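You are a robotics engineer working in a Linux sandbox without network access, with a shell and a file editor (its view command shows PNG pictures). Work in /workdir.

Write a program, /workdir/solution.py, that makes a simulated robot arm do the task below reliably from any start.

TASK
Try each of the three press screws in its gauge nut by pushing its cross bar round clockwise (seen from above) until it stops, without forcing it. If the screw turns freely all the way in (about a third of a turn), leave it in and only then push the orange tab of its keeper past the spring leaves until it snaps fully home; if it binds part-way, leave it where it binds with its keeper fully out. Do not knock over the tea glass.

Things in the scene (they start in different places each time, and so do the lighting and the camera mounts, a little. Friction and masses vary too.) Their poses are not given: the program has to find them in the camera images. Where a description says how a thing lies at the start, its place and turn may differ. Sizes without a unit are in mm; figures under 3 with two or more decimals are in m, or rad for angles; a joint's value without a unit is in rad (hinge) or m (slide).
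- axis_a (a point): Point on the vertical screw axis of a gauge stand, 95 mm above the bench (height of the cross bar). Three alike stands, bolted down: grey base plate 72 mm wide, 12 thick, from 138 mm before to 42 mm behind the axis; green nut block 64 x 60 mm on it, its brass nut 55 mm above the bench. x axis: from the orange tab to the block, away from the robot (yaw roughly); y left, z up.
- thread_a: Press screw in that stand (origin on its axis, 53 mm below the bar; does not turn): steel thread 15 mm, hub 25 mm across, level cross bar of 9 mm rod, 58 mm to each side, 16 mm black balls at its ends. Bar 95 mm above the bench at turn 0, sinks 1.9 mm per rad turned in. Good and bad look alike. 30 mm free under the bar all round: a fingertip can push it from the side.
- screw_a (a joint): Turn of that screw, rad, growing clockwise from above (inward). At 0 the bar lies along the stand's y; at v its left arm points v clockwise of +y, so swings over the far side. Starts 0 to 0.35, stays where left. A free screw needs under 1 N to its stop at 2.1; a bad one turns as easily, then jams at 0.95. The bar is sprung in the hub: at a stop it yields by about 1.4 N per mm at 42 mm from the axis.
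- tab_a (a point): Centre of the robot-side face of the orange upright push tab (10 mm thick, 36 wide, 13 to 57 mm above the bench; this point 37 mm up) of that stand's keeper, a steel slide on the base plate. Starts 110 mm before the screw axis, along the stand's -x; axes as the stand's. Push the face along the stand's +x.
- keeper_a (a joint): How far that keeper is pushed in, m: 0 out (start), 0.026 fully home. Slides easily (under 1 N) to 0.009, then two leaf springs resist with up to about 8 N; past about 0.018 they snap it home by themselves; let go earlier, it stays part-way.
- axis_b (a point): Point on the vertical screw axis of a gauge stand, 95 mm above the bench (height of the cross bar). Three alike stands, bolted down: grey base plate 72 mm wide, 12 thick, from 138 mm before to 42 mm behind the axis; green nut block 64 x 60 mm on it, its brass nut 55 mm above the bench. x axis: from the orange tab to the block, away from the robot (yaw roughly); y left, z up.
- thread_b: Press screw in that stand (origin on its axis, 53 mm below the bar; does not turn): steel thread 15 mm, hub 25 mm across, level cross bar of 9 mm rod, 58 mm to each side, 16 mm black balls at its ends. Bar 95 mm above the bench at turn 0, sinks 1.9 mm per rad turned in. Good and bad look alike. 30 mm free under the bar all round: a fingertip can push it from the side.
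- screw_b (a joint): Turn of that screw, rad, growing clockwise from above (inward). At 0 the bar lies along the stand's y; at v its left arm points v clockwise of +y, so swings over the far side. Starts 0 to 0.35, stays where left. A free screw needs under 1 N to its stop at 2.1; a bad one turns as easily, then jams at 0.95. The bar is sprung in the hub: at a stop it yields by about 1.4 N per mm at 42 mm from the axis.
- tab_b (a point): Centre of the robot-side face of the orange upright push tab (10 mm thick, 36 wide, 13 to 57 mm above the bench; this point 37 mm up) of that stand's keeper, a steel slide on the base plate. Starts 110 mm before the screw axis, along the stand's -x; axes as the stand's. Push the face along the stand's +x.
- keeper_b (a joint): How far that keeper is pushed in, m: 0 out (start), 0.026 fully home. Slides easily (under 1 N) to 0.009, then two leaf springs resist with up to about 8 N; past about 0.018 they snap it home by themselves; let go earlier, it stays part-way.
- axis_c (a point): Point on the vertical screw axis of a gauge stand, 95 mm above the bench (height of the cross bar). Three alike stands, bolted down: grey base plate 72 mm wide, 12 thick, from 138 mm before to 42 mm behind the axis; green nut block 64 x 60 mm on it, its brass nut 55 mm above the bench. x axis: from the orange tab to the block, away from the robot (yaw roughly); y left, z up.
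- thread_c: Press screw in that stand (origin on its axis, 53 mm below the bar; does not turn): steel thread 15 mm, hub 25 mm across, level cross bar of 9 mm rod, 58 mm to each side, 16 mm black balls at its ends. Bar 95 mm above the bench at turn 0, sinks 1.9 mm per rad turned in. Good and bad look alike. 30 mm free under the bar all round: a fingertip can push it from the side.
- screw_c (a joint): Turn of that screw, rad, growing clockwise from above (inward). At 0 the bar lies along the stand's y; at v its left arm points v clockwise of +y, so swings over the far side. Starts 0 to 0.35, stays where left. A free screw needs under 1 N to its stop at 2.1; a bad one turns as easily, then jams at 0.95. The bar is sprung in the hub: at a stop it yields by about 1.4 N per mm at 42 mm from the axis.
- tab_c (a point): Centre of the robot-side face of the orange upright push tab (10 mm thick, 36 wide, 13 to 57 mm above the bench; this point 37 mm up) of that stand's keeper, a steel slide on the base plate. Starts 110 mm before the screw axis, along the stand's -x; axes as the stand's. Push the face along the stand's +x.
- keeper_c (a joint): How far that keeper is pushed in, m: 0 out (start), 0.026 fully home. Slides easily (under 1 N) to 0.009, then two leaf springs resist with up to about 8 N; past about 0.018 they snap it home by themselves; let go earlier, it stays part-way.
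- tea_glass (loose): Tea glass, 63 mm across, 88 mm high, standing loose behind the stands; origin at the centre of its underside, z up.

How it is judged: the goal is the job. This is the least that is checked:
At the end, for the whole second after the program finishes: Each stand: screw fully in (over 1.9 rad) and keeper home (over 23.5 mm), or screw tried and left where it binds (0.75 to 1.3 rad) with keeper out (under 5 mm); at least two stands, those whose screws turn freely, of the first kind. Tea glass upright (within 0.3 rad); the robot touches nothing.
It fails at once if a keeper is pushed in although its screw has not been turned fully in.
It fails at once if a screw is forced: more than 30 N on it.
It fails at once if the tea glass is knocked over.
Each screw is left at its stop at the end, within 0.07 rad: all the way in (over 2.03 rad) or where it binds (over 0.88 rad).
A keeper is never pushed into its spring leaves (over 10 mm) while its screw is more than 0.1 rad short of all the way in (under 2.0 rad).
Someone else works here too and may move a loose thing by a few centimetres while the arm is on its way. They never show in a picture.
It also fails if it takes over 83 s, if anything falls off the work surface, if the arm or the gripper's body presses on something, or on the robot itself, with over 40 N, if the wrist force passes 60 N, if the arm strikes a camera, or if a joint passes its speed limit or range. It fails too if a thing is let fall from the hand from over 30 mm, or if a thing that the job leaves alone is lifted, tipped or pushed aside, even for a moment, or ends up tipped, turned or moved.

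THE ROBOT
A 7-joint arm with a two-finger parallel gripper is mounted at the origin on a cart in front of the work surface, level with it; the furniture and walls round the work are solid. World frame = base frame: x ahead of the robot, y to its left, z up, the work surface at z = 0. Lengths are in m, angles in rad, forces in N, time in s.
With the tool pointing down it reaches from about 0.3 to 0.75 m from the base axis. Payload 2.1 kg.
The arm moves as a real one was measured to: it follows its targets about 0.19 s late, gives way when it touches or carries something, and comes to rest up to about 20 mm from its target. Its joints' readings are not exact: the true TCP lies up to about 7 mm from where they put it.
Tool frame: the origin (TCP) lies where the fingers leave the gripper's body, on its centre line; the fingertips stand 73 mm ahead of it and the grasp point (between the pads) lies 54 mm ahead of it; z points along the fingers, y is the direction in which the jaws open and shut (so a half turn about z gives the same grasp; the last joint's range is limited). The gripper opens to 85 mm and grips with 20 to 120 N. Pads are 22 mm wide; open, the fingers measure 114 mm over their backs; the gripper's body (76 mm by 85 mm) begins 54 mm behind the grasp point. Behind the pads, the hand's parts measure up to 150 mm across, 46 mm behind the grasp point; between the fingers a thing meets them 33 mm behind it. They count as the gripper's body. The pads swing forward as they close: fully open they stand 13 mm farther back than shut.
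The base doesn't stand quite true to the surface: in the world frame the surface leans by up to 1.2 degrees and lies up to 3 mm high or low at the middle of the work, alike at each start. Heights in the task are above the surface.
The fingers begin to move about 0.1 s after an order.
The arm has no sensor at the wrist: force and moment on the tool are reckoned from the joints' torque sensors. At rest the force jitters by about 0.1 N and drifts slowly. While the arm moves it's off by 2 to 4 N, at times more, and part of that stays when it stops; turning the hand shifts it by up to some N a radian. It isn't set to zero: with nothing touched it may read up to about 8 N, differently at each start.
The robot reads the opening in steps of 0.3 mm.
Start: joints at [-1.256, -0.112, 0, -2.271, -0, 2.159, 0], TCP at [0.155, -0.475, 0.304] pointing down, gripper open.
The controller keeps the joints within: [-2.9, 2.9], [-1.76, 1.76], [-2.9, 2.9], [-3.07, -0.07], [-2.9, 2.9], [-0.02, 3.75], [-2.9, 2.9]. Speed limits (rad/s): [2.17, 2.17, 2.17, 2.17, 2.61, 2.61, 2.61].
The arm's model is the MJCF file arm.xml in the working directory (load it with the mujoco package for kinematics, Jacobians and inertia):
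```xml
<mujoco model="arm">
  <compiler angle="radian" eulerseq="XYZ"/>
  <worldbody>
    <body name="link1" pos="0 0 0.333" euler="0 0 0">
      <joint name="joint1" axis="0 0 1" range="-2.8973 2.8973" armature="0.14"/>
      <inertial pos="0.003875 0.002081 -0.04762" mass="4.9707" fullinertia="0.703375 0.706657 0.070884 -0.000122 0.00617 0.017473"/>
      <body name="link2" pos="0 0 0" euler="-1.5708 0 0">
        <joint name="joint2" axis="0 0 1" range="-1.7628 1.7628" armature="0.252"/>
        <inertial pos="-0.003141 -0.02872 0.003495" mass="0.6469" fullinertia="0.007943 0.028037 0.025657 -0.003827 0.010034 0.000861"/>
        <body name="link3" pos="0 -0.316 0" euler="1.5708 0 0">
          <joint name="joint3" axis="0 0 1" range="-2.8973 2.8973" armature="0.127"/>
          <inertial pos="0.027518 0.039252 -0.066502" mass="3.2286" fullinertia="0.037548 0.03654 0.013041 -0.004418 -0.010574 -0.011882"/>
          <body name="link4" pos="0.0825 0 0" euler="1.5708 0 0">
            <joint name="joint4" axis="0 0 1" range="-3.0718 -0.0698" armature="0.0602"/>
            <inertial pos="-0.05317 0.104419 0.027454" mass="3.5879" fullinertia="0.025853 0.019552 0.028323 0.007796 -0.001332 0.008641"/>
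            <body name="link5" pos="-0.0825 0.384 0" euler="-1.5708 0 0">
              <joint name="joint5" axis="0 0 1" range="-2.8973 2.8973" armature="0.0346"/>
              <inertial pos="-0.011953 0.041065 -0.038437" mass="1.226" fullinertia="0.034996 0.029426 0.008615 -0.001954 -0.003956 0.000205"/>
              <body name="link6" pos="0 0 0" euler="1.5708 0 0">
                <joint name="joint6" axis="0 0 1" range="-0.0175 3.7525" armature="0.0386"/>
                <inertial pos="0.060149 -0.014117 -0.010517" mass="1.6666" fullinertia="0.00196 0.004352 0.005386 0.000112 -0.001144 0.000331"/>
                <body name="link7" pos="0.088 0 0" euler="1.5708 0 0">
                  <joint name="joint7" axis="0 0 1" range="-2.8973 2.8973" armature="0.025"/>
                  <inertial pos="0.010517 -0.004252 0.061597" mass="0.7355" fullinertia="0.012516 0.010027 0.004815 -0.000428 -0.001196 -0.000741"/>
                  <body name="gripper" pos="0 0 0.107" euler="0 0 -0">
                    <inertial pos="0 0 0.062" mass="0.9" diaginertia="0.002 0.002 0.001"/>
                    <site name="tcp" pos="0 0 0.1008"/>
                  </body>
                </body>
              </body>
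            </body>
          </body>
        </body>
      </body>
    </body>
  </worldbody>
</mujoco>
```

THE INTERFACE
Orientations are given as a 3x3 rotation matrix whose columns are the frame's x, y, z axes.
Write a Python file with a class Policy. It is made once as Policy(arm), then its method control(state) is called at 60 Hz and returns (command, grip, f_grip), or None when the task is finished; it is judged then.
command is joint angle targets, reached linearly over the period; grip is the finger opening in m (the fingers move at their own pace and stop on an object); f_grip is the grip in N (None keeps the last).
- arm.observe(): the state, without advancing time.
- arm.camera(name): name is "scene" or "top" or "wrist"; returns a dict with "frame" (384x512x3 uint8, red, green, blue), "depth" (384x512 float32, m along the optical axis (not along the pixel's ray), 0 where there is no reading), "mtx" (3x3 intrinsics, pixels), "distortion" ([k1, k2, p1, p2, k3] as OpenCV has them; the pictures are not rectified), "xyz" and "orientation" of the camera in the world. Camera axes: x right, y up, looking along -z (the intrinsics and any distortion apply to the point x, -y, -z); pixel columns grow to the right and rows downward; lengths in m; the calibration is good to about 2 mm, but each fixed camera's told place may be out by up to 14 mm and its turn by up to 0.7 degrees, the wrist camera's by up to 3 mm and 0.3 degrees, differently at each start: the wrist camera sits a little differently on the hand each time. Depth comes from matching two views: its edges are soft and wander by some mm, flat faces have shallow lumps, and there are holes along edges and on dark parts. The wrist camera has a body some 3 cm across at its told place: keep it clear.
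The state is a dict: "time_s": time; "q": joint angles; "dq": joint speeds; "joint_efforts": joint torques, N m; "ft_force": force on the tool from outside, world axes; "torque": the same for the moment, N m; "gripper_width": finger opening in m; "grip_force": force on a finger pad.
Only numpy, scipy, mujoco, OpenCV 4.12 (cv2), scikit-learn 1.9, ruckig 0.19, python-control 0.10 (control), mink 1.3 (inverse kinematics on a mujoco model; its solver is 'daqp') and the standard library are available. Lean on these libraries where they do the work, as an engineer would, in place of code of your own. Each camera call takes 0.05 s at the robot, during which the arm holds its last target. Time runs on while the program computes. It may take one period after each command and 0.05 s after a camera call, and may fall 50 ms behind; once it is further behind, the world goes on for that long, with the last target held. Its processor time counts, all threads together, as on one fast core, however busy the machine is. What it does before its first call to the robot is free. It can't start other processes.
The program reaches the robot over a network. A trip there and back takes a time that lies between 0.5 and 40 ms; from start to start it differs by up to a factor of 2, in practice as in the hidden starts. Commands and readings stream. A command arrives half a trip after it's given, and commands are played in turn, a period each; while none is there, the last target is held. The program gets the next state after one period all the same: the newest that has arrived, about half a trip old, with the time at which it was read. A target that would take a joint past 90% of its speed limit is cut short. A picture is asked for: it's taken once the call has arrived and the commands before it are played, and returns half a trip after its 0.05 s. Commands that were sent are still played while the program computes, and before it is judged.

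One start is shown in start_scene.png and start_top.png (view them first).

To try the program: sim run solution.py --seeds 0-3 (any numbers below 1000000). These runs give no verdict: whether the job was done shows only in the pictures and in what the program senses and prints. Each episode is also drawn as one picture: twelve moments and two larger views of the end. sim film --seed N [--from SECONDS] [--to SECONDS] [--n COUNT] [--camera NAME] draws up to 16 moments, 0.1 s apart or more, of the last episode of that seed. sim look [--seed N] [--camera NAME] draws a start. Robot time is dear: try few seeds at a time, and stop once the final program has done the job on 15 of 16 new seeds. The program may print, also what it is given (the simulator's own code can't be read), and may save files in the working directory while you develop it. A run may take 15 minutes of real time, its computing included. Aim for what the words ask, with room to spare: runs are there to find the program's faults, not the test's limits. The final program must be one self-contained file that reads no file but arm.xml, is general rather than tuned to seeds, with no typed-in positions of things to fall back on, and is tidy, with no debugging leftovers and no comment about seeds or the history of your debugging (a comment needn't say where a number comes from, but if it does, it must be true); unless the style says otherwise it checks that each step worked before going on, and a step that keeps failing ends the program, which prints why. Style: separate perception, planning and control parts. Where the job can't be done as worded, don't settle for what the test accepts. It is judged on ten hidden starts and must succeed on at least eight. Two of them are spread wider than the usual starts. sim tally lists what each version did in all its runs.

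View /workdir/start_scene.png

View /workdir/start_top.png

```bash
cd /workdir; ls -la; sim --help; sim run --help; sim film --help; sim look --help; nproc; python -V
```

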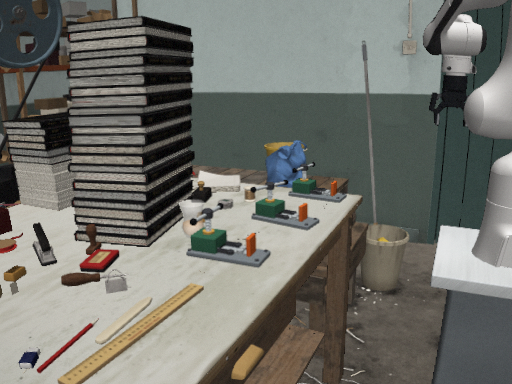

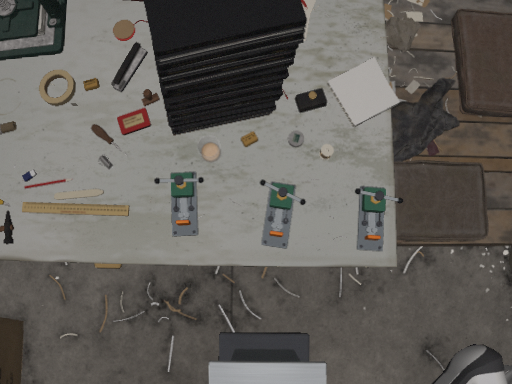

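```text
total 616
drwxr-xr-x  3 agent agent   4096 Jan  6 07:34 .
drwxr-xr-x 23 root  root    4096 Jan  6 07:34 ..
-rw-r--r--  1 agent agent   2532 Jan  1  1970 arm.xml
drwxr-xr-x  2 agent agent   4096 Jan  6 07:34 pics
-rw-r--r--  1 agent agent 334887 Jan  1  1970 start_scene.png
-rw-r--r--  1 agent agent 276930 Jan  1  1970 start_top.png
usage: sim [-h] {run,look,film,tally} ...

positional arguments:
  {run,look,film,tally}

options:
  -h, --help            show this help message and exit
usage: sim run [-h] [--seeds SEEDS] [--film] program

positional arguments:
  program

options:
  -h, --help     show this help message and exit
  --seeds SEEDS
  --film
usage: sim film [-h] [--seed SEED] [--from START] [--to STOP] [--n N]
                [--camera CAMERA]

options:
  -h, --help       show this help message and exit
  --seed SEED
  --from START
  --to STOP
  --n N
  --camera CAMERA
usage: sim look [-h] [--seed SEED] [--camera CAMERA]

options:
  -h, --help       show this help message and exit
  --seed SEED
  --camera CAMERA
4
Python 3.13.15
```

```bash
cd /workdir; ls pics; for s in 1 2 3 4 5 6; do sim look --seed $s --camera top; done; sim look --seed 1 --camera wrist; sim look --seed 1; ls pics; sim tally
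```

```text
picture: /workdir/pics/look_1.png
picture: /workdir/pics/look_2.png
picture: /workdir/pics/look_3.png
picture: /workdir/pics/look_4.png
picture: /workdir/pics/look_5.png
picture: /workdir/pics/look_6.png
picture: /workdir/pics/look_7.png
picture: /workdir/pics/look_8.png
look_1.png
look_2.png
look_3.png
look_4.png
look_5.png
look_6.png
look_7.png
look_8.png
no runs yet
```

```bash
cd /workdir; python -c "
import cv2,numpy as np
im=[cv2.imread(f'pics/look_{i}.png') for i in range(1,9)]
print([i.shape for i in im])
im=[cv2.resize(i,(512,384)) for i in im]
cv2.imwrite('m.png',np.vstack([np.hstack(im[0:3]),np.hstack(im[3:6]),np.hstack(im[6:8]+[im[0]*0])]))"
```

View /workdir/m.png

```text
[(384, 512, 3), (384, 512, 3), (384, 512, 3), (384, 512, 3), (384, 512, 3), (384, 512, 3), (384, 512, 3), (384, 512, 3)]
```

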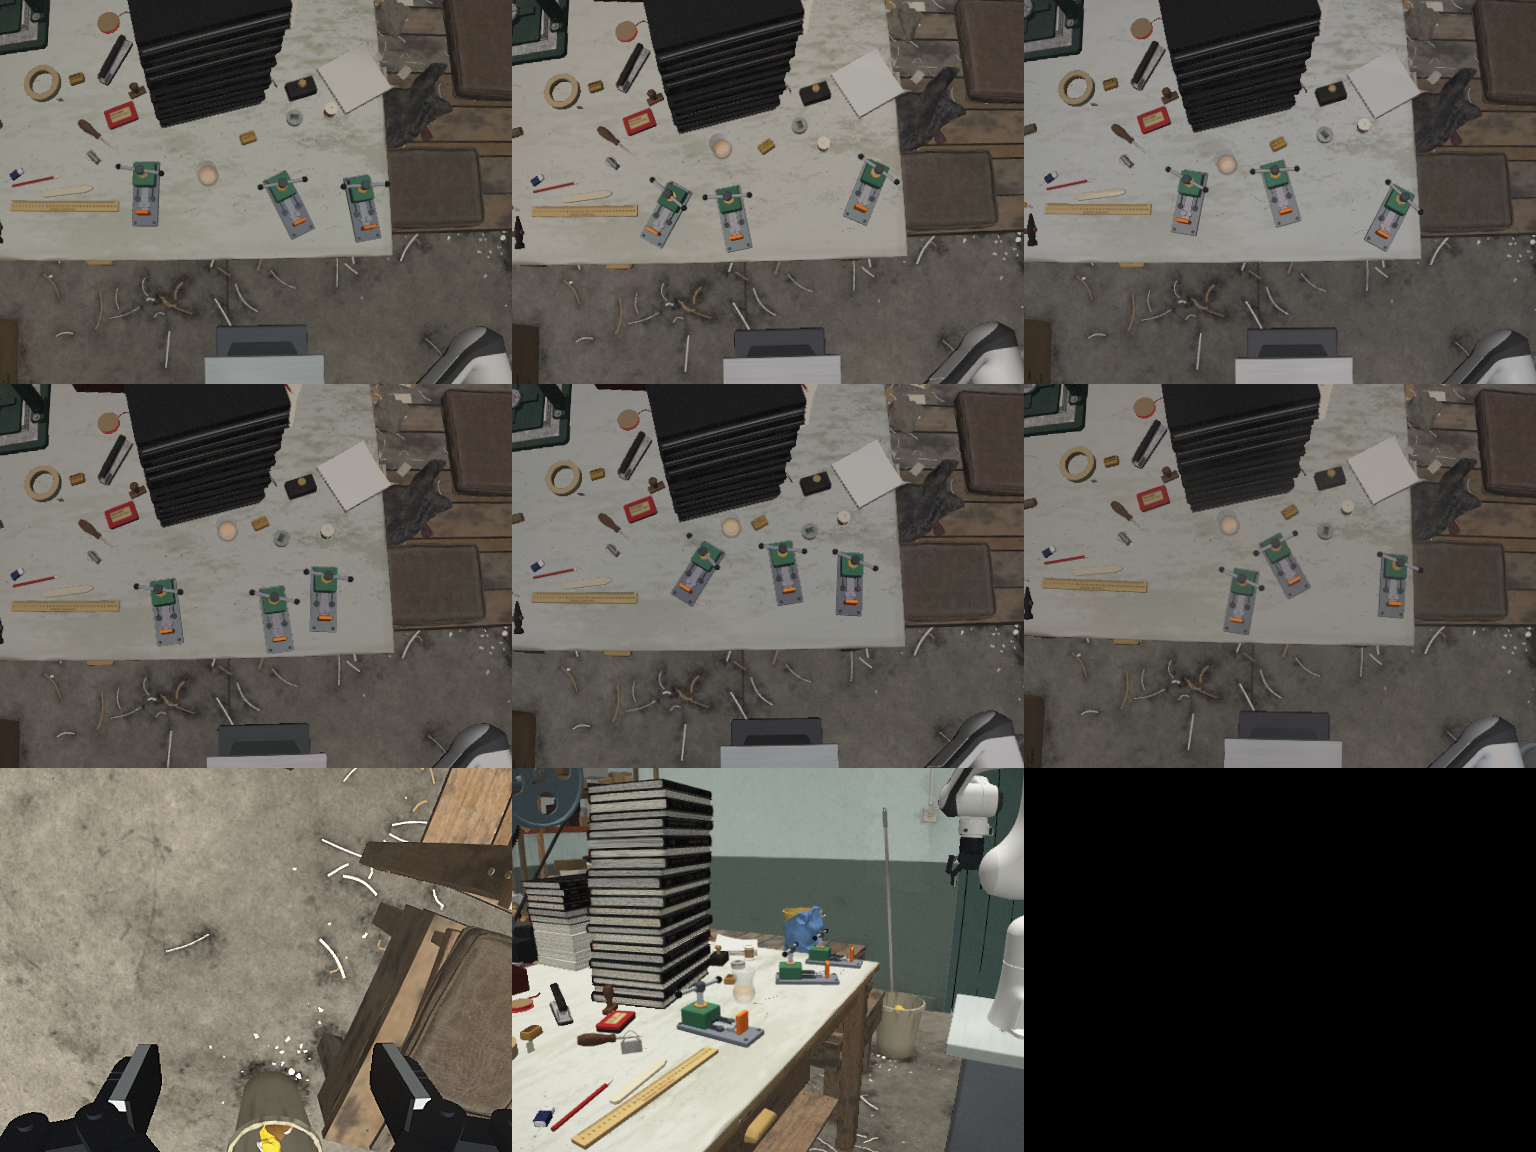

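```bash
cd /workdir; mkdir -p dev data; cat > dev/dump.py <<'E'
import pickle, numpy as np, time
class Policy:
    def __init__(s, arm): s.arm=arm
    def control(s, st):
        d={n:s.arm.camera(n) for n in ("top","scene","wrist")}
        d['st']=st
        pickle.dump(d,open(f'/workdir/data/d0_{time.time():.0f}_{np.random.randint(1000)}.pkl','wb'))
        print(st)
        for n in ("top","scene","wrist"): print(n,{k:v for k,v in d[n].items() if k not in('frame','depth')})
        return None
E
sim run dev/dump.py --seeds 5; ls data
```

```text
seed 5: ran (1.47 s)
  peaks (forces smoothed over 0.04 s; joint_speed as a share of its limit): {'wrist_N': 0.06, 'joint_speed': 0.0}
  printed:
    {'time_s': 0.0, 'q': array([-1.25599331e+00, -1.04626178e-01,  6.05269320e-05, -2.27016217e+00,
           -6.88935178e-06,  2.15921414e+00, -2.72918053e-06]), 'dq': array([-0.00046003, -0.00123169,  0.00028866, -0.00075727,  0.00034563,
           -0.00187368, -0.00058494]), 'joint_efforts': array([  0.35462895, -26.82458844,   0.1790573 ,  22.03576097,
             0.86557864,   1.6570199 ,  -0.33521467]), 'ft_force': array([-0.32999756, -2.5262741 , -0.81362752]), 'torque': array([-0.9039971 ,  0.20142049, -0.24997008]), 'grip_force': 0.0, 'gripper_width': 0.085425}
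    top {'mtx': array([[505.42969191,   0.        , 258.91328324],
           [  0.        , 505.42969191, 193.71332478],
           [  0.        ,   0.        ,   1.        ]]), 'distortion': array([-0.17482717,  0.        ,  0.        ,  0.        ,  0.        ]), 'xyz': array([ 0.31873474, -0.00149817,  1.39072258]), 'orientation': array([[-0.02532628,  0.97832531, -0.20551928],
           [-0.999559  , -0.02797083, -0.00997209],
           [-0.01550449,  0.20517609,  0.97860226]])}
    scene {'mtx': array([[421.03288566,   0.        , 260.90109539],
           [  0.        , 421.03288566, 193.28717805],
           [  0.        ,   0.        ,   1.        ]]), 'distortion': array([-0.14573613,  0.        ,  0.        ,  0.        ,  0.        ]), 'xyz': array([0.11544768, 0.99227753, 0.40200212]), 'orientation': array([[-0.88867364,  0.09808109, -0.44792775],
           [-0.45785543, -0.24317065,  0.85512364],
           [-0.02505142,  0.96501199,  0.26100631]])}
    wrist {'mtx': array([[376.68954219,   0.        , 251.82690516],
           [  0.        , 376.68954219, 198.68285211],
           [  0.        ,   0.        ,   1.        ]]), 'distortion': array([-0.11773156,  0.        ,  0.        ,  0.        ,  0.        ]), 'xyz': array([ 0.1208302 , -0.39783557,  0.37083779]), 'orientation': array([[ 9.50930642e-01, -2.93255009e-01, -9.86530019e-02],
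           [ 3.09403999e-01,  9.01004858e-01,  3.04071391e-01],
           [-2.83624503e-04, -3.19674437e-01,  9.47527400e-01]])}
1 run
d0_1799220926_44.pkl
```

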